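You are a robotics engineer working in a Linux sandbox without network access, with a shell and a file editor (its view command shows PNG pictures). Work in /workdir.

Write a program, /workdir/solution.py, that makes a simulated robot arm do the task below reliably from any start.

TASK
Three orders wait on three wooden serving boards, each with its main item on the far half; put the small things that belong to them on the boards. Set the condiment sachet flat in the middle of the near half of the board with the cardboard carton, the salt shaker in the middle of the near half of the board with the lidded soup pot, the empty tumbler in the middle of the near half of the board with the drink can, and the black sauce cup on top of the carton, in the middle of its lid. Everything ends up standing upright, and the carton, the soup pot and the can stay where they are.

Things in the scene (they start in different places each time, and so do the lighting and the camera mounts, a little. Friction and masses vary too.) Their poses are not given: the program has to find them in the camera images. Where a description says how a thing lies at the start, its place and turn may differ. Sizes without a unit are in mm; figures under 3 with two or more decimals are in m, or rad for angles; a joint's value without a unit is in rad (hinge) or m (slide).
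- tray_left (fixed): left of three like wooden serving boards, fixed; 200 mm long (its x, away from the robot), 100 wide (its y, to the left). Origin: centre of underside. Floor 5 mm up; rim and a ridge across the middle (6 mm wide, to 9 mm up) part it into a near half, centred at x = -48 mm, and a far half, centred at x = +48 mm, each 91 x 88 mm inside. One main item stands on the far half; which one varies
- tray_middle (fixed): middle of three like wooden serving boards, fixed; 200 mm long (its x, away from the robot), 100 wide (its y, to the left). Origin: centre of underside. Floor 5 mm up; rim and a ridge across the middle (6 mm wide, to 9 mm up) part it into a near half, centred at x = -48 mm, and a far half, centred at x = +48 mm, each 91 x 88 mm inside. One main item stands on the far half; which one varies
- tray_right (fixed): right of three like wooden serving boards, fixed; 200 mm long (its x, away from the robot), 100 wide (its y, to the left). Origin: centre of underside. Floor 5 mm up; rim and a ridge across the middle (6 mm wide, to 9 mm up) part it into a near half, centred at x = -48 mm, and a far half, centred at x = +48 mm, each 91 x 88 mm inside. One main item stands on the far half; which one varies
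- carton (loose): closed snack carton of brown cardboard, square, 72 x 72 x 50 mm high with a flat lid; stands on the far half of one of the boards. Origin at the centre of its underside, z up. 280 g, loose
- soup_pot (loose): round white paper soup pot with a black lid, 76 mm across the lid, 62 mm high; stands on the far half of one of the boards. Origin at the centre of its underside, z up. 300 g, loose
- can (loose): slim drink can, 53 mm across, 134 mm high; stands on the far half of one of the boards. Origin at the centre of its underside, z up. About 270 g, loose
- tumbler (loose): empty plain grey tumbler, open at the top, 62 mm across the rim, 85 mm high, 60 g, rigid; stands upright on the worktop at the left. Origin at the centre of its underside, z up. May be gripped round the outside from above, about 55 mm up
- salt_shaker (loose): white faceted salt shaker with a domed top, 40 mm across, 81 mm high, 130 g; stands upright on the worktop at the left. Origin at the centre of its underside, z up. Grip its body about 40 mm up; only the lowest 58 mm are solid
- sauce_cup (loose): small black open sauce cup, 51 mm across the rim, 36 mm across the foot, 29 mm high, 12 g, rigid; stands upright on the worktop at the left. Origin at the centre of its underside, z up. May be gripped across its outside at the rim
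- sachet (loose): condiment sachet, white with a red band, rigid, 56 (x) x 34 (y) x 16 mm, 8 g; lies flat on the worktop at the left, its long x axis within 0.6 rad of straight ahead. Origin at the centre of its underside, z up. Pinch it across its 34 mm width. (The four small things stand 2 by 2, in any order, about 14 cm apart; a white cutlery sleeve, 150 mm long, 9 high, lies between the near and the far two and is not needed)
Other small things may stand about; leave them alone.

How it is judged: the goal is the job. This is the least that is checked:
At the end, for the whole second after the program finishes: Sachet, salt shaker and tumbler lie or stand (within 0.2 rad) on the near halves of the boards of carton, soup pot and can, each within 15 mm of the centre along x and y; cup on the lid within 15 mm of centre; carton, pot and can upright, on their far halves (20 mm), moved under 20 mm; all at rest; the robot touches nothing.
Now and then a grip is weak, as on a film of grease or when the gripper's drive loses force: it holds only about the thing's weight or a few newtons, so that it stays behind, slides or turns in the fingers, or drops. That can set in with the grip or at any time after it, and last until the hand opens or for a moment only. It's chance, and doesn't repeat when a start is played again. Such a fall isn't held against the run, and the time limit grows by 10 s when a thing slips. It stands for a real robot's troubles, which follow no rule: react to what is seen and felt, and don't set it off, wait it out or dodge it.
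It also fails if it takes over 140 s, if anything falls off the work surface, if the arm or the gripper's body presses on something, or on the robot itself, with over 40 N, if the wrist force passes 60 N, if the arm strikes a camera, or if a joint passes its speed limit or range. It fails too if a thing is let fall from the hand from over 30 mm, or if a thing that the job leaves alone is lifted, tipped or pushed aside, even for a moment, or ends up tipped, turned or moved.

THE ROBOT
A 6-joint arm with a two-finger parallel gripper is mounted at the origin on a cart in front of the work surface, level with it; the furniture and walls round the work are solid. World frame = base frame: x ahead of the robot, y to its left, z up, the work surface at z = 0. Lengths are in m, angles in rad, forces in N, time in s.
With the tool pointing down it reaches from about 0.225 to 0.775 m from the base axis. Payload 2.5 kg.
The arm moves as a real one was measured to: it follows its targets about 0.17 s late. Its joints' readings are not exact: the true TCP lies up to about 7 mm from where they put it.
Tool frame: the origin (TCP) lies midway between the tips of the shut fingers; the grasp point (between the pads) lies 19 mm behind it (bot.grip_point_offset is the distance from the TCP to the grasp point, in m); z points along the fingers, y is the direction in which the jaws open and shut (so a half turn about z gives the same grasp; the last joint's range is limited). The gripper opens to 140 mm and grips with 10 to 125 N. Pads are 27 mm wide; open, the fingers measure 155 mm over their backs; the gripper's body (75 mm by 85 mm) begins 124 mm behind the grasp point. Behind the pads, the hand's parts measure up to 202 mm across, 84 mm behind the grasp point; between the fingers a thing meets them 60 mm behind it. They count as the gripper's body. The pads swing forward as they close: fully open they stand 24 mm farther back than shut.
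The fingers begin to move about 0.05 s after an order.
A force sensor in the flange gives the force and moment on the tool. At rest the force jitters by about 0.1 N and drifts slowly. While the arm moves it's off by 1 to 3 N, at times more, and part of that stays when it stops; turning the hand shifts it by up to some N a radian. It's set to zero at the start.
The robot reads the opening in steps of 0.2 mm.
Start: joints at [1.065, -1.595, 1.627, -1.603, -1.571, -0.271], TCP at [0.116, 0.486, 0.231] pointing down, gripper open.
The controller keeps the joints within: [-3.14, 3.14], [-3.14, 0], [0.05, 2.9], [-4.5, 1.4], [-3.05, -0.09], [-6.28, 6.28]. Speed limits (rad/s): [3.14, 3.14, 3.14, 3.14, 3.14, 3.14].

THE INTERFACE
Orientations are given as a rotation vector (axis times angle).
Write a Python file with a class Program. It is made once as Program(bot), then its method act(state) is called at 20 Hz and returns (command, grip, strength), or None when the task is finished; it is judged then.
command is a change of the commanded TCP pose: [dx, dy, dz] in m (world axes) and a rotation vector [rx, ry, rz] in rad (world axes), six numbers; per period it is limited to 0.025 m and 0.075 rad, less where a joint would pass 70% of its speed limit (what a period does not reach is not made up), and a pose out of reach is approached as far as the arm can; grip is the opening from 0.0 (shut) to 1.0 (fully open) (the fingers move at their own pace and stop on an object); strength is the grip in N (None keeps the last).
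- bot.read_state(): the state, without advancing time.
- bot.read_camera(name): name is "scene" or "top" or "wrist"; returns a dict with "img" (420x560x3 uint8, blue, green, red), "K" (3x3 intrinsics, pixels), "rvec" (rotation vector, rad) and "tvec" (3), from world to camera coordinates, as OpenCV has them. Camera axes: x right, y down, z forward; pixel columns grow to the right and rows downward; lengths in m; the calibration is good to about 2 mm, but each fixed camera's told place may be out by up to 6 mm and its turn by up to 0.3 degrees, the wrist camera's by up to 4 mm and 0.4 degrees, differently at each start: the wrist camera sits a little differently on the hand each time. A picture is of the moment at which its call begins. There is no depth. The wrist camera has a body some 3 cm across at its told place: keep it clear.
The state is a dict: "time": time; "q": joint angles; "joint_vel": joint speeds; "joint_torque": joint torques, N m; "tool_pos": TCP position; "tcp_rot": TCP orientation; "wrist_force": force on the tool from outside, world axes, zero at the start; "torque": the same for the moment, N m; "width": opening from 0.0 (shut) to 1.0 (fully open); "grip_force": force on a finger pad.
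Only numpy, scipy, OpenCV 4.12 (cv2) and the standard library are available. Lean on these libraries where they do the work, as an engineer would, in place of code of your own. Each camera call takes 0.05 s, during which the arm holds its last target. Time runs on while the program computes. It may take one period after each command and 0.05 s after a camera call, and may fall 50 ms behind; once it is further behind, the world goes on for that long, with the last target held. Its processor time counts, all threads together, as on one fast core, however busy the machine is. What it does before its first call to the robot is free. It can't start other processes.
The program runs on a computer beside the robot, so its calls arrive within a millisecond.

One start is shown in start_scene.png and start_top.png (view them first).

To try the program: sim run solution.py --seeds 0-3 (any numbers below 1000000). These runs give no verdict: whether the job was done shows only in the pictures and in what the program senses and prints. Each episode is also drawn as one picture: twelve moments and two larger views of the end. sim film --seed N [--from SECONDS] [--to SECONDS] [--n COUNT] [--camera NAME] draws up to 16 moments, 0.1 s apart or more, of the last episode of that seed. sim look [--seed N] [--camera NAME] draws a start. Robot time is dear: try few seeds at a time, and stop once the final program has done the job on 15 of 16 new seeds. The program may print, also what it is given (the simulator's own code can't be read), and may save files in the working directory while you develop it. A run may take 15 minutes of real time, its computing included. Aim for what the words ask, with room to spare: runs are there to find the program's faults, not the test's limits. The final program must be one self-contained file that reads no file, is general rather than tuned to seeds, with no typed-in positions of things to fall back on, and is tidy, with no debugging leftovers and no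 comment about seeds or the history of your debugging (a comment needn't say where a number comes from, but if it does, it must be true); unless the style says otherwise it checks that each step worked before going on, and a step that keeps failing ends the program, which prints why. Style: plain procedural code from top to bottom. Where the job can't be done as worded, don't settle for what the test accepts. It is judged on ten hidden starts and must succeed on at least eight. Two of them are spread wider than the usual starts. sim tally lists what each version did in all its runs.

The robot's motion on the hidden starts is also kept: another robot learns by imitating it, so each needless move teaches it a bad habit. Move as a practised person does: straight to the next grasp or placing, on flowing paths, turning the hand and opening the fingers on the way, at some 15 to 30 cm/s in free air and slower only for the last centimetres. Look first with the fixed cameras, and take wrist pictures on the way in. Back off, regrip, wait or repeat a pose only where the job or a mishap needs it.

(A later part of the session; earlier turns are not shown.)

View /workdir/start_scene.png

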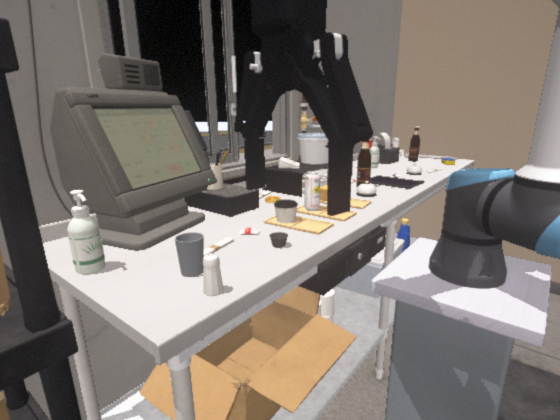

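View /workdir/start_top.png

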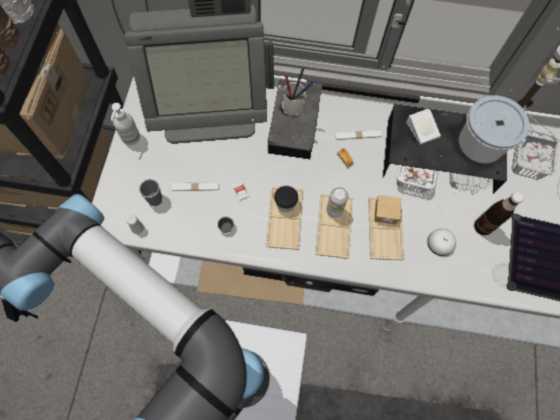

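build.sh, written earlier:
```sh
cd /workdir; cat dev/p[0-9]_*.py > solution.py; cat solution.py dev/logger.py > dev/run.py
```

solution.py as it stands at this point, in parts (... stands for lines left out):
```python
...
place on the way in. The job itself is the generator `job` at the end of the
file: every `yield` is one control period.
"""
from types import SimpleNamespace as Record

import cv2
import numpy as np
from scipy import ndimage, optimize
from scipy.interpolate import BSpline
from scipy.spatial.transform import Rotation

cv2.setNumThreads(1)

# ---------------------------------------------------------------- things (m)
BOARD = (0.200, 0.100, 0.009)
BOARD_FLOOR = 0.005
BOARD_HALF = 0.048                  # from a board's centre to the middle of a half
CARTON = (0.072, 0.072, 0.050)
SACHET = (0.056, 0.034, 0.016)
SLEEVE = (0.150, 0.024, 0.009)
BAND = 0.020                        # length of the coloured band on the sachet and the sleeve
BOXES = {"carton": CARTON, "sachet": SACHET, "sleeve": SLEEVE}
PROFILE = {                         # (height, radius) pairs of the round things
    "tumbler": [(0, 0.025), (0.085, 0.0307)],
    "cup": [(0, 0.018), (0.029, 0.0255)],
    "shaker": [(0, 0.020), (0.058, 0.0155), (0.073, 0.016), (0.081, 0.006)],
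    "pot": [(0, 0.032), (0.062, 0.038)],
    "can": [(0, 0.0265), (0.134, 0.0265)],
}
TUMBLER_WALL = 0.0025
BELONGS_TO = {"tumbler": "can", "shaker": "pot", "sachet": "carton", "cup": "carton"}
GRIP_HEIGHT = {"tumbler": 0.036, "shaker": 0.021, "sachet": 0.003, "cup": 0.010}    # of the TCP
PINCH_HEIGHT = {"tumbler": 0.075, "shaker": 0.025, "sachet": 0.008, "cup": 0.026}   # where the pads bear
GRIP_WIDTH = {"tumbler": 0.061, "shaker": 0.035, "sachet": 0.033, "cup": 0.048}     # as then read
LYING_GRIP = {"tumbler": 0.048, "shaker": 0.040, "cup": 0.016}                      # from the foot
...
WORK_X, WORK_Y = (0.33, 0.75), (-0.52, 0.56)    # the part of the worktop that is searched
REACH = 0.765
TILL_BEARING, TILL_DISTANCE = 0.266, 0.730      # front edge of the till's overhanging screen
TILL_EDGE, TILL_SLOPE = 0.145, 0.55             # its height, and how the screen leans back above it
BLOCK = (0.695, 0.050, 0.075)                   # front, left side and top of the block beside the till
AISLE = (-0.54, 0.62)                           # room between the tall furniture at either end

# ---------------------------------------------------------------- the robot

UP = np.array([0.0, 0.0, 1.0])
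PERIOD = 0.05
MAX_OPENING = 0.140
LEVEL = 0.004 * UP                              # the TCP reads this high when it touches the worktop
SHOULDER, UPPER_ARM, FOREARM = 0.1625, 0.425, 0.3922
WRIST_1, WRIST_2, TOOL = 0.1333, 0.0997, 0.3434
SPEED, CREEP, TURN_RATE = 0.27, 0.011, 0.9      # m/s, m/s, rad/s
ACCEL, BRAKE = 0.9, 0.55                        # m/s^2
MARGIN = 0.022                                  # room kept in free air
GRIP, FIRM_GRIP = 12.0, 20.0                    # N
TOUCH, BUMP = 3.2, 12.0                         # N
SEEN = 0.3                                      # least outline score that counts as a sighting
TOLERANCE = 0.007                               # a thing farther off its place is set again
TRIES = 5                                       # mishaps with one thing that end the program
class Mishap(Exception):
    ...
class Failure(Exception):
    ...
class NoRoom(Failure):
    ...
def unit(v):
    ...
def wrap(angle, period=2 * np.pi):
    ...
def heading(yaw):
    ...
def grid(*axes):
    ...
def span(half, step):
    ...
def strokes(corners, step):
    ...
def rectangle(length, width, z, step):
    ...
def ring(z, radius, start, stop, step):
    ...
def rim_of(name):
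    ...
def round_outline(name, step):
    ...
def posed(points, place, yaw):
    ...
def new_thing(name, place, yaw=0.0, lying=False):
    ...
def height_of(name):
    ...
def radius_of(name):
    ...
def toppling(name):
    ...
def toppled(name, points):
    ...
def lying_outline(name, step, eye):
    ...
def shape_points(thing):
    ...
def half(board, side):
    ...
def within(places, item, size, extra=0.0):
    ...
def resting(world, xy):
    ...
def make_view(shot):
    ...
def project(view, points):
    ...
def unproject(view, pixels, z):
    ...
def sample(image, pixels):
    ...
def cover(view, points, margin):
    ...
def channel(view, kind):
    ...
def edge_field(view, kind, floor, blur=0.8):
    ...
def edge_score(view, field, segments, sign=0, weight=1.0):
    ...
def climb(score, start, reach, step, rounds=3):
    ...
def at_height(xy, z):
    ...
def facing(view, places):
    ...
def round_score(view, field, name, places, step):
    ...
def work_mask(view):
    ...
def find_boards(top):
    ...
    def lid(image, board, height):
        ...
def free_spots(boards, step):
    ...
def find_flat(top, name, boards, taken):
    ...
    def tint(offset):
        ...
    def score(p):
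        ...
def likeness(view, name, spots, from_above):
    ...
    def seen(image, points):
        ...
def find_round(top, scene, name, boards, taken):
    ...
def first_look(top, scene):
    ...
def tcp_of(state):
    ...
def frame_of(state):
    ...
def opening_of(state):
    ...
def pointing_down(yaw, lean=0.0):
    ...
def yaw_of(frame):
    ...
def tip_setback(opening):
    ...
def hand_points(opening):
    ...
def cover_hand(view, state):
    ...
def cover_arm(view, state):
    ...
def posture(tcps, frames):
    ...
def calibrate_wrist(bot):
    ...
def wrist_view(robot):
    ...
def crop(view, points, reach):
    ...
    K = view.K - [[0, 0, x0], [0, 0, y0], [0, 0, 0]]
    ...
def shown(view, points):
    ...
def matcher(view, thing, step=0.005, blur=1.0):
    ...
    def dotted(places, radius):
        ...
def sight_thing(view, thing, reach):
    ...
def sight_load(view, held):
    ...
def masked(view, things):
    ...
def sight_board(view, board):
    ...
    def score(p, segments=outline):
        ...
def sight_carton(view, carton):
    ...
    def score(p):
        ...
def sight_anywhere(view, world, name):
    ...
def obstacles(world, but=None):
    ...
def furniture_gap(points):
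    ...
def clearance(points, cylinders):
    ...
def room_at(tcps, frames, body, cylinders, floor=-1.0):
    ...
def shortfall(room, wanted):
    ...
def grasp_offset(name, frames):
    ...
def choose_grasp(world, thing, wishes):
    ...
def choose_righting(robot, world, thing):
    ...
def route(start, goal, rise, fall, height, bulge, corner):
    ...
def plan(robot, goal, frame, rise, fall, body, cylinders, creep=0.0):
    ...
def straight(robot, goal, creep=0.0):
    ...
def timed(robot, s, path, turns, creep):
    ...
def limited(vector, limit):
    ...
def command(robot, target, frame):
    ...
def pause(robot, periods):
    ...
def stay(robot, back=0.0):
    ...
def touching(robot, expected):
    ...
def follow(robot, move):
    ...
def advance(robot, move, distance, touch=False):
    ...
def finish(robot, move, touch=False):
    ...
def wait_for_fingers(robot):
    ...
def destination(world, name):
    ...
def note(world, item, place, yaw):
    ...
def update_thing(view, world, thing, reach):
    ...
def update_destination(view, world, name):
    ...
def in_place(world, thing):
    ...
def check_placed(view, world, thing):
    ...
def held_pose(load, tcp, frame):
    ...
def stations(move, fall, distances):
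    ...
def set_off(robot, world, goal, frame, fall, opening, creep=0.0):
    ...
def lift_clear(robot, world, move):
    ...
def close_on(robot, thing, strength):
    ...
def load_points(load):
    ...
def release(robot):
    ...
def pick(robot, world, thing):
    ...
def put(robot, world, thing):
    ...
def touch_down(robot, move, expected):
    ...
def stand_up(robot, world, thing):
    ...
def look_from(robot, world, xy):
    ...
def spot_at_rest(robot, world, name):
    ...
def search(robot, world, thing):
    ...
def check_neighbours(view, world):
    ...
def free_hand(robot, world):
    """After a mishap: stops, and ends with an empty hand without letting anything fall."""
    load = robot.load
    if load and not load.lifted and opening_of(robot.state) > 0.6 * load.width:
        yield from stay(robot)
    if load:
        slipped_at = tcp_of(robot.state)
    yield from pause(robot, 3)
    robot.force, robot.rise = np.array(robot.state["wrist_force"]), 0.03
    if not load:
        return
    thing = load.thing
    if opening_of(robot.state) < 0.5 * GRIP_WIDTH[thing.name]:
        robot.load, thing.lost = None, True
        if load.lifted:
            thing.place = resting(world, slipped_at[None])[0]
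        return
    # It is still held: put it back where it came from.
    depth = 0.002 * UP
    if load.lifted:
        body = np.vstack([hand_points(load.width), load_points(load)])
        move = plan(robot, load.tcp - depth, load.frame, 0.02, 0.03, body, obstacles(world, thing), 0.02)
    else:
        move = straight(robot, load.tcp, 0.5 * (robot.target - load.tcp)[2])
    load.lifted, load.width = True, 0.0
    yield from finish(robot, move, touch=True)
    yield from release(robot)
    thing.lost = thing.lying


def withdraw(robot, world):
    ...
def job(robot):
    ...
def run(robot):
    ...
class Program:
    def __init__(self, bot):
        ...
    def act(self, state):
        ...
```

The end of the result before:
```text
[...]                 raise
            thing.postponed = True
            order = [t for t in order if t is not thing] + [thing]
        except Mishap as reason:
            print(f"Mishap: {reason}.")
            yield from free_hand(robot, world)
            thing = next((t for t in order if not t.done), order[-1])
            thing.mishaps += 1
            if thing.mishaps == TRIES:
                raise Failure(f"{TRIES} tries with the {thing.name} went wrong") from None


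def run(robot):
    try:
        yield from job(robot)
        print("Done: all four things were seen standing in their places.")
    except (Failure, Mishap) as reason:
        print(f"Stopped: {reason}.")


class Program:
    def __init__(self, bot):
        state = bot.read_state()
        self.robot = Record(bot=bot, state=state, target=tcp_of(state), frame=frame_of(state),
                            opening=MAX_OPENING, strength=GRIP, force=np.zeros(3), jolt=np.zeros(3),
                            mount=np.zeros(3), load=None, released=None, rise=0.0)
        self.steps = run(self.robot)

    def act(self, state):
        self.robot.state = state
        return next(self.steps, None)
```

```bash
cd /workdir && sed -n 348,425p solution.py; python3 - <<'E'
import ast,re
s=open('solution.py').read()
t=ast.parse(s)
names=[]
for n in t.body:
    if isinstance(n,(ast.FunctionDef,ast.ClassDef)): names.append(n.name)
    elif isinstance(n,ast.Assign):
        for x in ast.walk(n.targets[0]):
            if isinstance(x,ast.Name): names.append(x.id)
    elif isinstance(n,(ast.Import,ast.ImportFrom)):
        for a in n.names: names.append(a.asname or a.name)
used=[x.id for x in ast.walk(t) if isinstance(x,ast.Name) and isinstance(x.ctx,ast.Load)]
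print('unused',[n for n in names if n not in used])
for f in ast.walk(t):
    if isinstance(f,ast.FunctionDef):
        u={x.id for x in ast.walk(f) if isinstance(x,ast.Name) and isinstance(x.ctx,ast.Load)}
        st={x.id for x in ast.walk(f) if isinstance(x,ast.Name) and isinstance(x.ctx,ast.Store)}|{a.arg for a in f.args.args}
        d=st-u-{'_'}
        if d: print(f.name,d)
print(max(map(len,s.splitlines())))
E
cat dev/hook.py; cat dev/logger.py; sim tally
```

```text
    return {"pot": boards[0], "can": can, "carton": carton}


def free_spots(boards, step):
    """Where a small thing may stand: within reach, on the worktop left of the boards."""
    xs, ys = np.arange(*WORK_X, step), np.arange(min(b.place[1] for b in boards.values()), WORK_Y[1], step)
    places = grid(xs, ys, [0])
    left = max(boards.values(), key=lambda b: b.place[1])
    offset = places - left.place
    beside = offset @ heading(left.yaw + np.pi / 2) > BOARD[1] / 2 + 0.015
    behind = (offset @ heading(left.yaw) > BOARD[0] / 2 + 0.015) & (offset[:, 1] > -BOARD[1] / 2)
    return places, (beside | behind) & (np.linalg.norm(places, axis=1) < REACH), (len(xs), len(ys))


def find_flat(top, name, boards, taken):
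    """The sachet or the sleeve: a white strip with a coloured band across its middle."""
    size, kind = BOXES[name], "red" if name == "sachet" else "warm"
    colour = channel(top, kind)
    colour = cv2.GaussianBlur(colour - np.median(colour[work_mask(top)]), (0, 0), 1.5) * top.free
    places, allowed, _ = free_spots(boards, 0.003)
    for place, radius in taken:
        allowed &= np.linalg.norm(places - place, axis=1) > radius + 0.015
    places = places[allowed]

    def tint(offset):
        return sample(colour, project(top, places + offset + size[2] * UP)[:, None])[:, 0]

    around = np.max([tint(0.03 * heading(a)) for a in np.arange(8) * np.pi / 4], 0)
    contrast = tint(0) - np.maximum(around, 0) * (name == "sleeve")
    if contrast.max() < (0.3 if name == "sachet" else 0.05):
        return None
    light, tinted = edge_field(top, "light", 0.015), edge_field(top, kind, 0.03)
    outline, stripe = rectangle(*size[:2], 0.008, 0.008), rectangle(BAND, size[1], 0.6 * size[2] + 0.003, 0.005)

    def score(p):
        return (edge_score(top, light, posed(outline, at_height(p, 0), p[:, 2]), 1)
                + edge_score(top, tinted, posed(stripe, at_height(p, 0), p[:, 2]), 1))

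    start = (*places[contrast.argmax(), :2], 0)
    (x, y, yaw), _ = climb(score, start, (0.006, 0.006, np.pi / 2), (0.002, 0.002, 0.05))
    return new_thing(name, (x, y, 0), wrap(yaw, np.pi))


def likeness(view, name, spots, from_above):
    """How much each spot looks like the standing thing, and the share of it that is in view."""
    height, radius = height_of(name), radius_of(name)
    light, yaw = channel(view, "light"), facing(view, spots)
    table = np.median(sample(light, project(view, spots[::7])[:, None]))

    def seen(image, points):
        return sample(image, project(view, posed(points, spots, yaw)))

    core = grid([0], span(0.6 * radius, 0.6 * radius), np.array([0.1, 0.5, 0.9]) * height)
    dark = seen((table - light) * view.free, core)
    score = round_score(view, edge_field(view, "light", 0.015), name, spots, 0.009)
    if name == "shaker":
        score -= np.clip(dark - 0.6, 0, 0.5).mean(1)
        if from_above:
            dome = seen(light, ring(height - 0.004, 0.008, 0, 2 * np.pi, 0.008)[:, 0])
            around = seen(light, ring(height - 0.004, 0.024, 0, 2 * np.pi, 0.015)[:, 0])
            bright = np.median(dome, 1) - np.median(around, 1)
            score += 0.25 * np.clip(bright / 0.08, -1, 1) * seen(view.free, [height * UP])[:, 0]
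    else:
        score += 0.5 * np.clip(dark / 0.8, 0, 1).mean(1)
        if from_above:
            around = seen((table - light) * view.free, ring(height / 2, radius + 0.3 * height + 0.01,
                                                            0, 2 * np.pi, 0.02)[:, 0])
            score -= 0.5 * np.clip(around / 0.8, 0, 1).mean(1)
    return score, seen(view.free, core).mean(1)


def find_round(top, scene, name, boards, taken):
    """A standing round thing, where the two fixed cameras agree best."""
    places, allowed, shape = free_spots(boards, 0.003)
    for place, radius in taken:
        allowed &= np.linalg.norm(places - place, axis=1) > radius + PROFILE[name][0][1]
    above, side, top_share, side_share = np.zeros((4, len(places)))
    above[allowed], top_share[allowed] = likeness(top, name, places[allowed], True)
unused ['optimize', 'Program']
117

import random as _r
_H=dict(done=set(),t0=None,until=0,w=0)
def HOOK(r,st,c):
    ld=r.load
    if ld and ld.lifted and ld.width and not ld.thing.lying and ld.thing.name in _DROP and ld.thing.name not in _H['done']:
        if _H['t0'] is None: _H['t0']=st['time']+_r.uniform(0.0,1.2)
        if st['time']>_H['t0']:
            _H['done'].add(ld.thing.name);_H['t0']=None;_H['until']=st['time']+0.14;_H['w']=st['width']+0.03
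            print('DROP',ld.thing.name,np.round(st['tool_pos'],3))
    if st['time']<_H['until']: return c[0],_H['w'],c[2]
    return c

# ======== dev instrumentation
import pickle as _pk, time as _tm
_L=dict(st=[],sight=[],shots=[],plans=[])
def _wrap(fn):
    f=globals()[fn]
    def g(view,item,*a):
        import copy
        v=Record(**vars(view)); v.free=np.packbits(view.free>0); it=copy.deepcopy(item); aa=copy.deepcopy(a)
        was=_L.get('in'); _L['in']=was or fn=='sight_anywhere'; t=_tm.process_time(); r=f(view,item,*a); _L['in']=was; r0=r; r=copy.deepcopy(r); t=_tm.process_time()-t
        if fn=='sight_anywhere' or not _L.get('in'): _L['sight'].append((fn,v,it,aa,r,_L['st'][-1][0]['time'] if _L['st'] else 0,t))
        return r0
    globals()[fn]=g
for _f in [k for k in list(globals()) if k.startswith('sight_')]: _wrap(_f)
class _Bot:
    def __init__(s,b): s.b=b; s.grip_point_offset=b.grip_point_offset
    def read_state(s): return s.b.read_state()
    def read_camera(s,n):
        st=s.b.read_state(); c=s.b.read_camera(n); _L['shots'].append((n,c,st)); return c
_cp=check_placed
def check_placed(view,world,thing):
    r=_cp(view,world,thing); _L.setdefault('chk',[]).append('%s %.1fmm'%(thing.name,1000*np.linalg.norm(thing.place-destination(world,thing.name)[0]))); _L['world']=world; return r
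_sa=sight_anywhere
_P=Program
_print=print
def print(*a): _print('[%.1f]'%(_L['st'][-1][0]['time'] if _L['st'] else 0),*a)
class Program(_P):
    def __init__(s,bot): _P.__init__(s,_Bot(bot))
    def act(s,st):
        r=s.robot; _L['st'].append((st,r.target.copy(),r.opening,r.jolt.copy(),r.load is not None))
        try: c=_P.act(s,st)
        except Exception:
            import traceback; _print(traceback.format_exc()); c=None
        if c is not None and 'HOOK' in globals(): c=HOOK(r,st,c)
        if c is None:
            n='/workdir/data/run_%d.pkl'%(_tm.time_ns()//1000%10**10); _b=_pk.dumps(_L); [open(n+('.%d'%k if k else ''),'wb').write(_b[k*60000000:(k+1)*60000000]) for k in range(len(_b)//60000000+1)]; _print('log',n,_L.get('chk'),'minscore',{k:round(min(float(x[4][2]) for x in _L['sight'] if x[0]=='sight_thing' and x[2].name==k and x[4][2]>0),2) for k in {x[2].name for x in _L['sight'] if x[0]=='sight_thing' and x[4][2]>0}},'slide',[int(round(x[4]*1000)) for x in _L['sight'] if x[0]=='sight_load'],'mingrip %.1f'%min([x[0]['grip_force'] for x in _L['st'] if x[4]] or [0]))
        return c
version 1, dev/probe0.py: 2 runs, on seeds 0-1; peak wrist force 0 N, highest fall 0 mm, largest shift of a thing to be left alone 0 mm
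version 2, dev/probe0.py: 46 runs, on seeds 2-47; peak wrist force 0 N, highest fall 0 mm, largest shift of a thing to be left alone 0 mm
version 3, dev/probe1.py: 1 runs, on seeds 0; peak wrist force 30 N, highest fall 0 mm, largest shift of a thing to be left alone 0 mm
version 4, dev/run.py: 1 runs, on seeds 0; peak wrist force 30 N, highest fall 0 mm, largest shift of a thing to be left alone 0 mm
version 5, dev/run_touch.py: 6 runs, on seeds 1-6; peak wrist force 34 N, highest fall 3 mm, largest shift of a thing to be left alone 0 mm
version 6, dev/run.py: 4 runs, on seeds 0,5,19,33; peak wrist force 36 N, highest fall 0 mm, largest shift of a thing to be left alone 0 mm
version 7, dev/run_drop.py: 4 runs, on seeds 50-53; peak wrist force 61 N, highest fall 80 mm, largest shift of a thing to be left alone 0 mm
version 8, dev/run_drop.py: 4 runs, on seeds 53-56; peak wrist force 15 N, highest fall 103 mm, largest shift of a thing to be left alone 0 mm
version 9, dev/run.py: 8 runs, on seeds 100-107; peak wrist force 17 N, highest fall 0 mm, largest shift of a thing to be left alone 0 mm
version 10, dev/run.py: 8 runs, on seeds 200-207; peak wrist force 24 N, highest fall 0 mm, largest shift of a thing to be left alone 0 mm
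The program as it stands hasn't run.
```

```bash
cd /workdir && python3 - <<'E'
exec(open('/workdir/dev/ed.py').read())
sub(P1,"from scipy import ndimage, optimize","from scipy import ndimage")
sub(P1,"""            around = seen((table - light) * view.free, ring(height / 2, radius + 0.3 * height + 0.01,
                                                            0, 2 * np.pi, 0.02)[:, 0])
            score -= 0.5 * np.clip(around / 0.8, 0, 1).mean(1)
""","""            halo = ring(height / 2, radius + 0.3 * height + 0.01, 0, 2 * np.pi, 0.02)[:, 0]
            score -= 0.5 * np.clip(seen((table - light) * view.free, halo) / 0.8, 0, 1).mean(1)
""")
sub(P1,"# the TCP reads this high when it touches the worktop","# the TCP reads about this high when it touches the worktop")
sub(P4,"""    if load:
        slipped_at = tcp_of(robot.state)
""","""    slipped_at = tcp_of(robot.state)
""")
E
sh dev/build.sh
(cat dev/run.py dev/hook.py; echo "_DROP={'sachet','cup'}") > dev/run_drop.py
sim run dev/run_drop.py --seeds 60-61 2>&1 | tail -40
```

```text
seed 60: ran (54.94 s, 0.79 s of it while the program computed)
  peaks (forces smoothed over 0.04 s; joint_speed as a share of its limit): {'wrist_N': 18.56, 'joint_speed': 0.4}
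  printed:
    [19.2] DROP sachet [0.545 0.067 0.1  ]
    [19.6] Mishap: the sachet slipped out of the fingers.
    [23.1] Mishap: the hand bumped into something.
    [34.2] DROP cup [0.498 0.33  0.104]
    [34.6] Mishap: the cup slipped out of the fingers.
    [40.1] Mishap: the grip on the cup gives way.
    [53.6] Done: all four things were seen standing in their places.
    log /workdir/data/run_9742716619.pkl ['tumbler 1.6mm', 'shaker 1.7mm', 'sachet 2.0mm', 'sachet 0.9mm'] minscore {'cup': 0.27, 'tumbler': 0.52, 'shaker': 0.39, 'sachet': 0.5} slide [1, 1, 1, 1, 1, 1, 0, 0, 0, 0, 0, 0, 0, 0, 0, 0, 0, 0, 0, 0, 1] mingrip 0.0
seed 61: ran (29.94 s, 0.79 s of it while the program computed)
  peaks (forces smoothed over 0.04 s; joint_speed as a share of its limit): {'wrist_N': 21.01, 'joint_speed': 0.28}
  printed:
    [20.2] DROP sachet [0.394 0.048 0.133]
    [20.5] Mishap: the sachet slipped out of the fingers.
    [24.0] Mishap: the hand bumped into something.
    [25.2] Mishap: the hand bumped into something.
    [26.6] Mishap: the hand bumped into something.
    [28.0] Mishap: the hand bumped into something.
    [28.6] Stopped: 5 tries with the sachet went wrong.
    log /workdir/data/run_9681267941.pkl ['tumbler 0.3mm', 'shaker 0.9mm', 'shaker 0.5mm'] minscore {'shaker': 0.46, 'sachet': 0.4, 'tumbler': 0.48} slide [0, 0, 0, 0, 0, 0, 1, 0, 0, 1, 0, 0, 0, 0, 0] mingrip 0.0
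seed 60 drawn, picture: /workdir/pics/film_86_60.png
seed 61 drawn, picture: /workdir/pics/film_86_61.png
2 run
```

View /workdir/pics/film_86_61.png

View /workdir/pics/film_86_60.png

```bash
cd /workdir && cat dev/show.py dev/tab.py; python3 dev/tab.py data/run_9681267941.pkl 22.5 25.5
```

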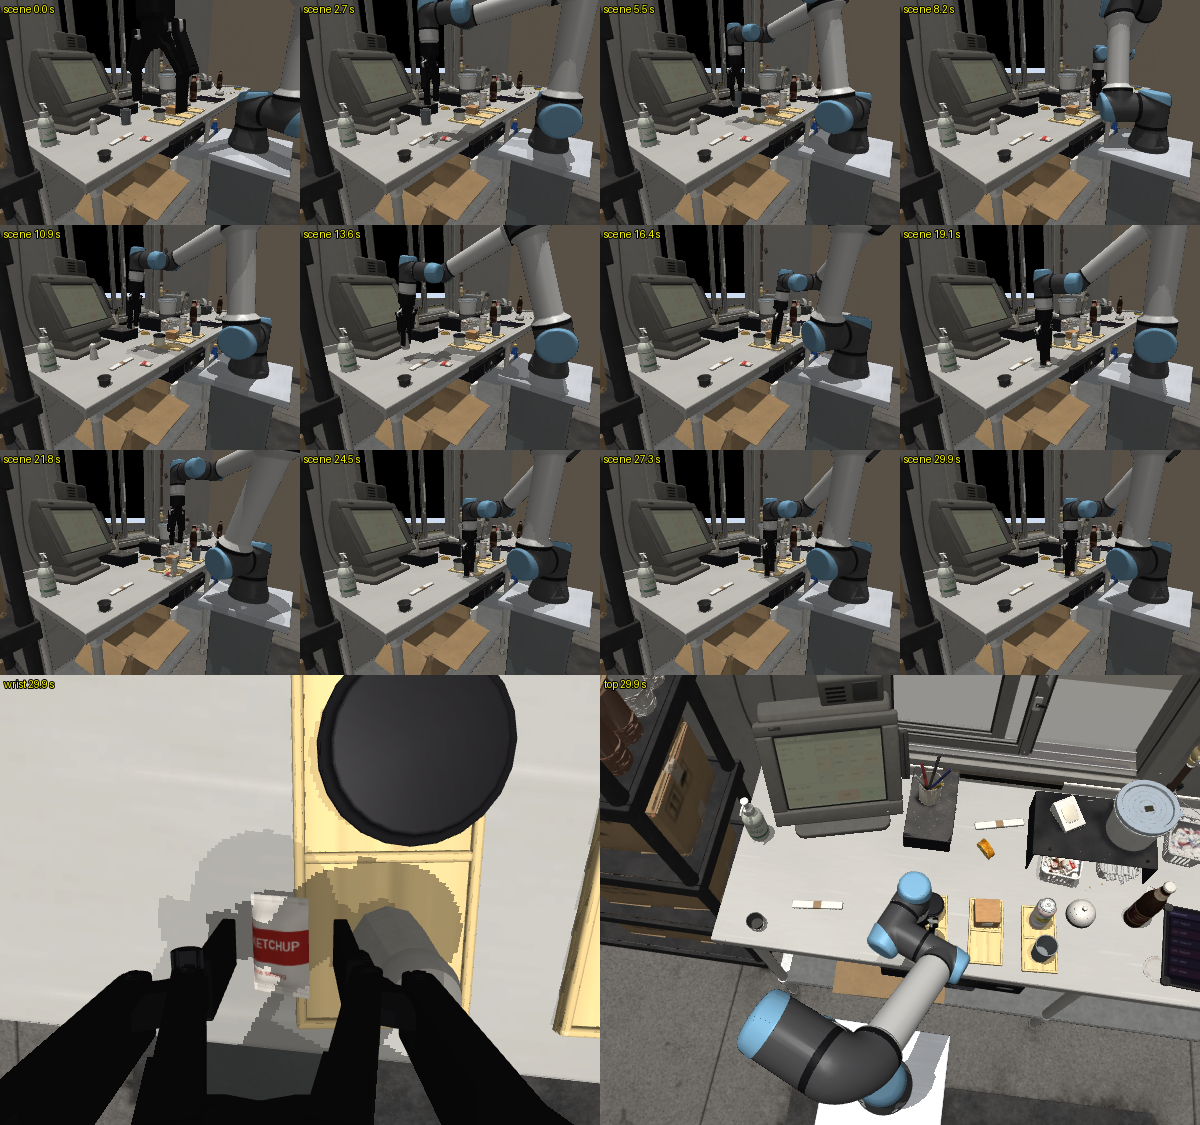

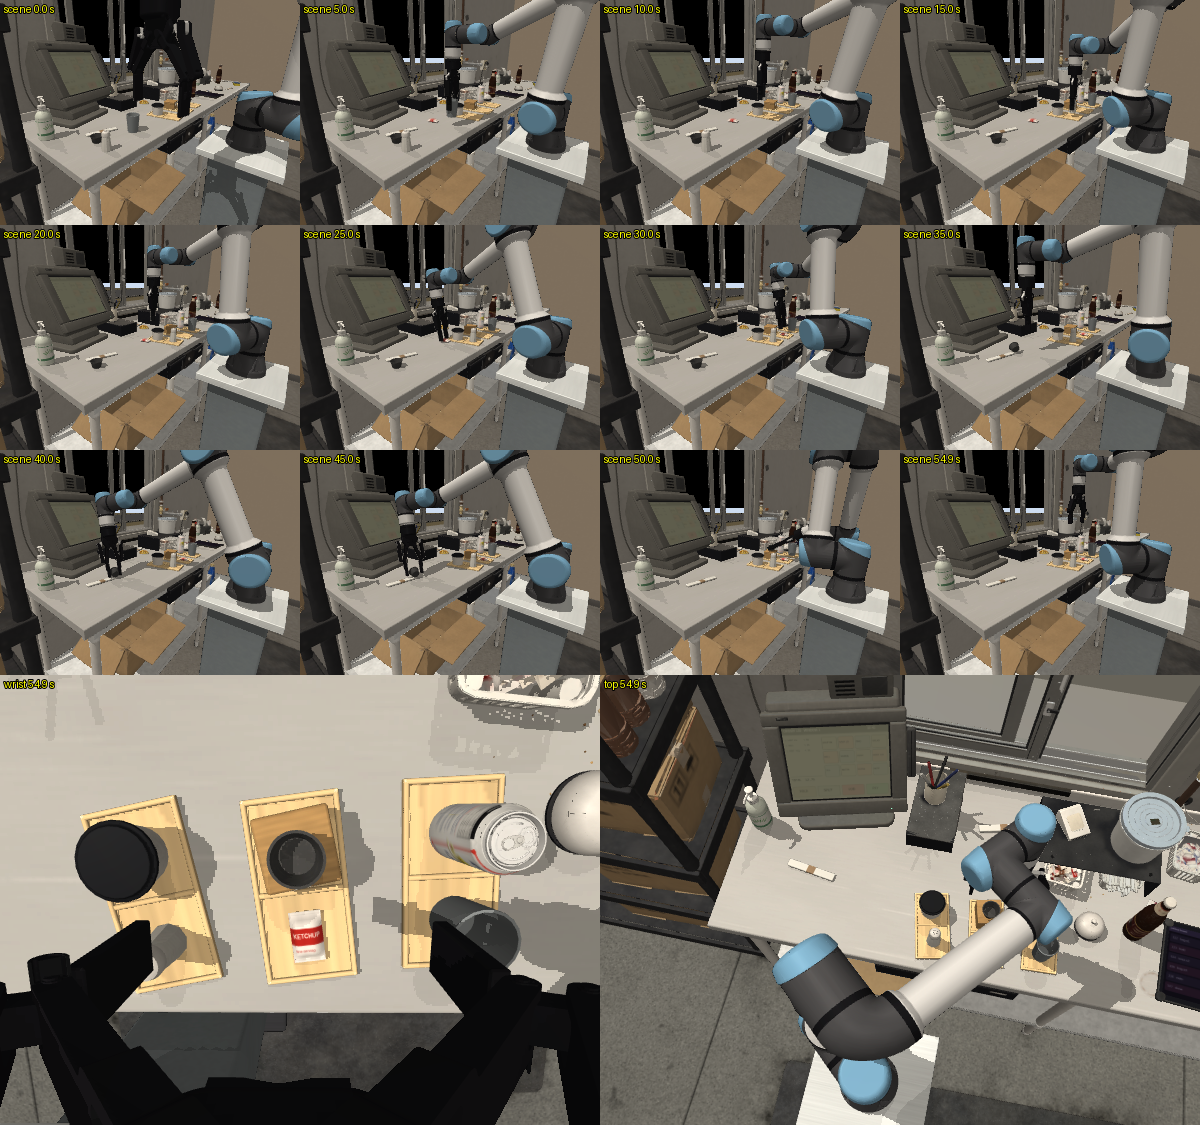

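```text
exec(open('/workdir/dev/ld.py').read())
import sys,pickle,glob,os
exec(open('solution.py').read())
f=sys.argv[1] if len(sys.argv)>1 else max(glob.glob('data/run_*'),key=os.path.getmtime)
L=load(f);np.set_printoptions(precision=4,suppress=True,linewidth=200)
def draw(view,im,seg,col):
    for a in project(view,seg.reshape(-1,3)): cv2.circle(im,tuple(np.int32(a*16)),12,col,-1,cv2.LINE_AA,4)
ims=[]
for fn,v,it,a,r,t,cpu in L['sight']:
    im=v.img.copy(); im[...,0][v.free==0]=120
    if t<float(os.environ.get('T0',0)) or t>float(os.environ.get('T1',999)): continue
    if fn=='sight_load': r=(it.place-r*UP,it.yaw,r*1000)
    if fn=='sight_anywhere':
        if r[0] is None: it=new_thing(a[0],(0,0,0));r=(it.place,0,0)
        else: it=r[0]; r=(it.place,it.yaw,r[1])
    name=getattr(it,'name','board')
    if fn=='sight_board': seg=posed(rectangle(*BOARD,.008)[:,0],r[0],r[1])
    elif fn=='sight_carton': seg=posed(rectangle(*CARTON,.008)[:,0],r[0],r[1])
    elif name=='sachet': seg=posed(rectangle(*SACHET[:2],.008,.006)[:,0],r[0],r[1])
    elif it.lying: seg=posed(lying_outline(name,.005,Rotation.from_rotvec(-r[1]*UP).apply(v.eye-r[0]))[:,0],r[0],r[1])
    else: seg=posed(round_outline(name,.006)[:,0],r[0],facing(v,r[0][None]))
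    draw(v,im,seg,(0,255,0)); cv2.putText(im,'%.1f %s %.2f'%(t,name+' '+fn[6:9],r[2]),(5,20),0,.7,(0,0,255),2)
    print('%.2f'%t,fn,name,r[0],'%.3f score %.2f cpu %.3f'%(r[1],r[2],cpu),'eye',v.eye.round(2)); ims.append(cv2.resize(im[:340],None,fx=.7,fy=.7,interpolation=cv2.INTER_AREA))
ims+=[ims[0]*0]*(-len(ims)%5)
cv2.imwrite('m.png',np.vstack([np.hstack(ims[i:i+5]) for i in range(0,len(ims),5)]))
exec(open('/workdir/dev/ld.py').read())
import sys,pickle,numpy as np
np.set_printoptions(precision=4,suppress=True,linewidth=200)
for s in load(sys.argv[1])['st']:
    st=s[0]
    if float(sys.argv[2])<st['time']<float(sys.argv[3]): print('%.2f'%st['time'],st['tool_pos']-[0,0,.004],'tz %.4f'%s[1][2],'w %.4f'%(st['width']*.14),'g %.1f'%st['grip_force'],s[3].round(1),s[4])
22.54 [ 0.3691 -0.032   0.1698] tz 0.1657 w 0.1301 g 0.0 [-0.2 -0.4 -0.1] False
22.59 [ 0.3694 -0.0319  0.1689] tz 0.1604 w 0.1176 g 0.0 [ 0.2 -0.3 -0.2] False
22.64 [ 0.37   -0.0315  0.1668] tz 0.1530 w 0.1052 g 0.0 [-0.2 -0.2  0.6] False
22.69 [ 0.3712 -0.0309  0.1633] tz 0.1434 w 0.0927 g 0.0 [0.1 0.1 0.9] False
22.74 [ 0.3728 -0.0299  0.158 ] tz 0.1317 w 0.0802 g 0.0 [-0.3  0.2  0.9] False
22.79 [ 0.375  -0.0285  0.1506] tz 0.1189 w 0.0677 g 0.0 [-0.8  0.2  0.9] False
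22.84 [ 0.3778 -0.0268  0.1414] tz 0.1062 w 0.0557 g 0.0 [-0.5 -0.7  0.8] False
22.89 [ 0.3809 -0.0248  0.1307] tz 0.0934 w 0.0540 g 0.0 [ 0.  -0.5  0.9] False
22.94 [ 0.3842 -0.0226  0.119 ] tz 0.0741 w 0.0540 g 0.0 [ 0.5  0.3 -1. ] False
23.04 [ 0.391  -0.0178  0.0935] tz 0.0550 w 0.0540 g 0.0 [ 0.7  0.7 -1.2] False
23.09 [ 0.3939 -0.016   0.0822] tz 0.0438 w 0.0540 g 0.0 [ 0.2  0.8 -1.2] False
23.14 [ 0.3962 -0.0144  0.0699] tz 0.0339 w 0.0540 g 0.0 [1.3 0.2 0.2] False
23.19 [ 0.3977 -0.0133  0.0579] tz 0.0216 w 0.0540 g 0.0 [-0.3  1.  -0.3] False
23.29 [ 0.3989 -0.012   0.0364] tz 0.0125 w 0.0540 g 0.0 [-0.5  0.8 -0.9] False
23.34 [ 0.3992 -0.0117  0.0285] tz 0.0081 w 0.0540 g 0.0 [-1.   0.4 -1.8] False
23.39 [ 0.3992 -0.0115  0.0214] tz 0.0050 w 0.0540 g 0.0 [0.1 0.6 0.2] False
23.44 [ 0.3991 -0.0113  0.0155] tz 0.0038 w 0.0540 g 0.0 [ 0.5  0.2 -0.7] False
23.49 [ 0.3989 -0.0112  0.0109] tz 0.0030 w 0.0540 g 0.0 [-0.2  0.2 -0.2] False
23.54 [ 0.3988 -0.0111  0.0078] tz 0.0030 w 0.0540 g 0.0 [0.1 0.1 0.4] False
23.59 [ 0.3988 -0.0111  0.0057] tz 0.0030 w 0.0540 g 0.0 [-0.   0.3 -0.3] False
23.64 [ 0.3988 -0.0111  0.0046] tz 0.0030 w 0.0540 g 0.0 [-0.1 -0.2 -0.3] False
23.69 [ 0.3988 -0.011   0.0038] tz 0.0030 w 0.0540 g 0.0 [-0.  -0.  -0.1] False
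23.74 [ 0.3988 -0.011   0.0034] tz 0.0030 w 0.0540 g 0.0 [ 0.3 -0.2  0.1] False
23.79 [ 0.3988 -0.0112  0.0033] tz 0.0030 w 0.0443 g 4.7 [0.2 0.1 0.7] False
23.84 [ 0.3995 -0.0126  0.0039] tz 0.0030 w 0.0361 g 15.7 [ -1.2 -15.   10.6] False
23.89 [ 0.3994 -0.0125  0.0038] tz 0.0030 w 0.0361 g 15.6 [-3.8 -6.4 10.1] False
23.94 [ 0.3995 -0.0125  0.0038] tz 0.0045 w 0.0361 g 15.6 [-2.7 -5.1 10. ] True
23.99 [ 0.3994 -0.0124  0.004 ] tz 0.0075 w 0.0361 g 11.9 [-0.2 -0.1 -0.2] True
24.04 [ 0.3991 -0.0123  0.0045] tz 0.0002 w 0.0361 g 12.5 [  4.4  -0.9 -12.2] True
24.09 [ 0.3993 -0.0126  0.0043] tz 0.0045 w 0.0361 g 12.5 [  5.8  -3.3 -21.1] True
24.14 [ 0.3995 -0.0128  0.004 ] tz 0.0045 w 0.0361 g 16.4 [-0.1  0.3 -5.2] True
24.19 [ 0.3995 -0.0128  0.0041] tz 0.0045 w 0.0361 g 12.4 [-3.4  4.   4.6] True
24.24 [ 0.3994 -0.0128  0.0042] tz 0.0045 w 0.0361 g 11.9 [ 1.4  3.8 -5.6] True
24.29 [ 0.3993 -0.0128  0.0043] tz 0.0040 w 0.0359 g 12.1 [ 3.2  3.1 -9.3] True
24.34 [ 0.3994 -0.0128  0.0043] tz 0.0038 w 0.0359 g 12.1 [ 1. -0. -2.] True
24.39 [ 0.3994 -0.0129  0.0042] tz 0.0043 w 0.0359 g 12.0 [ 0.8  0.5 -1.2] False
24.44 [ 0.3993 -0.0126  0.0041] tz 0.0043 w 0.0458 g 0.0 [-0.3  1.   1.8] False
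24.49 [ 0.3993 -0.0126  0.0041] tz 0.0043 w 0.0535 g 0.0 [-1.5  4.5  2.4] False
24.54 [ 0.3994 -0.0127  0.0042] tz 0.0043 w 0.0539 g 0.0 [-0.6  3.4  2.2] False
24.64 [ 0.3994 -0.0128  0.0042] tz 0.0040 w 0.0539 g 0.0 [-0.8  3.   1.9] False
24.69 [ 0.3994 -0.0129  0.0042] tz 0.0037 w 0.0539 g 0.0 [-0.   0.3 -0.2] False
24.74 [ 0.3993 -0.0131  0.0041] tz 0.0033 w 0.0539 g 0.0 [0.3 0.4 0.2] False
24.79 [ 0.3993 -0.0134  0.0039] tz 0.0030 w 0.0539 g 0.0 [-0.  -0.1 -0.2] False
24.84 [ 0.3992 -0.0137  0.0036] tz 0.0030 w 0.0539 g 0.0 [ 0.3 -0.3  0.3] False
24.89 [ 0.3991 -0.014   0.0034] tz 0.0030 w 0.0539 g 0.0 [0.3 0.1 0. ] False
24.94 [ 0.3991 -0.0145  0.0033] tz 0.0030 w 0.0441 g 5.1 [ 0.4 -0.1 -0.2] False
24.99 [ 0.3997 -0.0159  0.0039] tz 0.0030 w 0.0363 g 14.1 [-1.5 -9.5 10.8] False
25.04 [ 0.3997 -0.0159  0.0038] tz 0.0030 w 0.0363 g 14.3 [-2.8 -5.8  9.2] False
25.09 [ 0.3997 -0.0159  0.0038] tz 0.0045 w 0.0363 g 14.4 [-2.2 -5.   9. ] True
25.14 [ 0.3996 -0.0157  0.004 ] tz 0.0075 w 0.0361 g 11.7 [ 0.4 -0.1 -0. ] True
25.19 [ 0.3991 -0.0148  0.0044] tz 0.0131 w 0.0361 g 11.8 [ 3.3  3.4 -8.6] True
25.24 [ 0.3989 -0.0145  0.0062] tz 0.0010 w 0.0361 g 11.8 [  2.4   7.  -12.3] True
25.29 [ 0.3995 -0.0144  0.007 ] tz 0.0062 w 0.0361 g 11.8 [ 2.   5.9 -8.5] True
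25.34 [ 0.3993 -0.0141  0.006 ] tz 0.0062 w 0.0361 g 11.8 [ 1.7  4.7 -6.9] True
25.39 [ 0.3991 -0.0142  0.0058] tz 0.0062 w 0.0361 g 11.8 [ 1.5  4.8 -7.7] True
25.44 [ 0.399  -0.0143  0.0059] tz 0.0062 w 0.0361 g 11.8 [ 1.   3.7 -5.8] True
25.49 [ 0.399  -0.0144  0.006 ] tz 0.0053 w 0.0361 g 11.8 [ 0.7  3.1 -4.9] True
```

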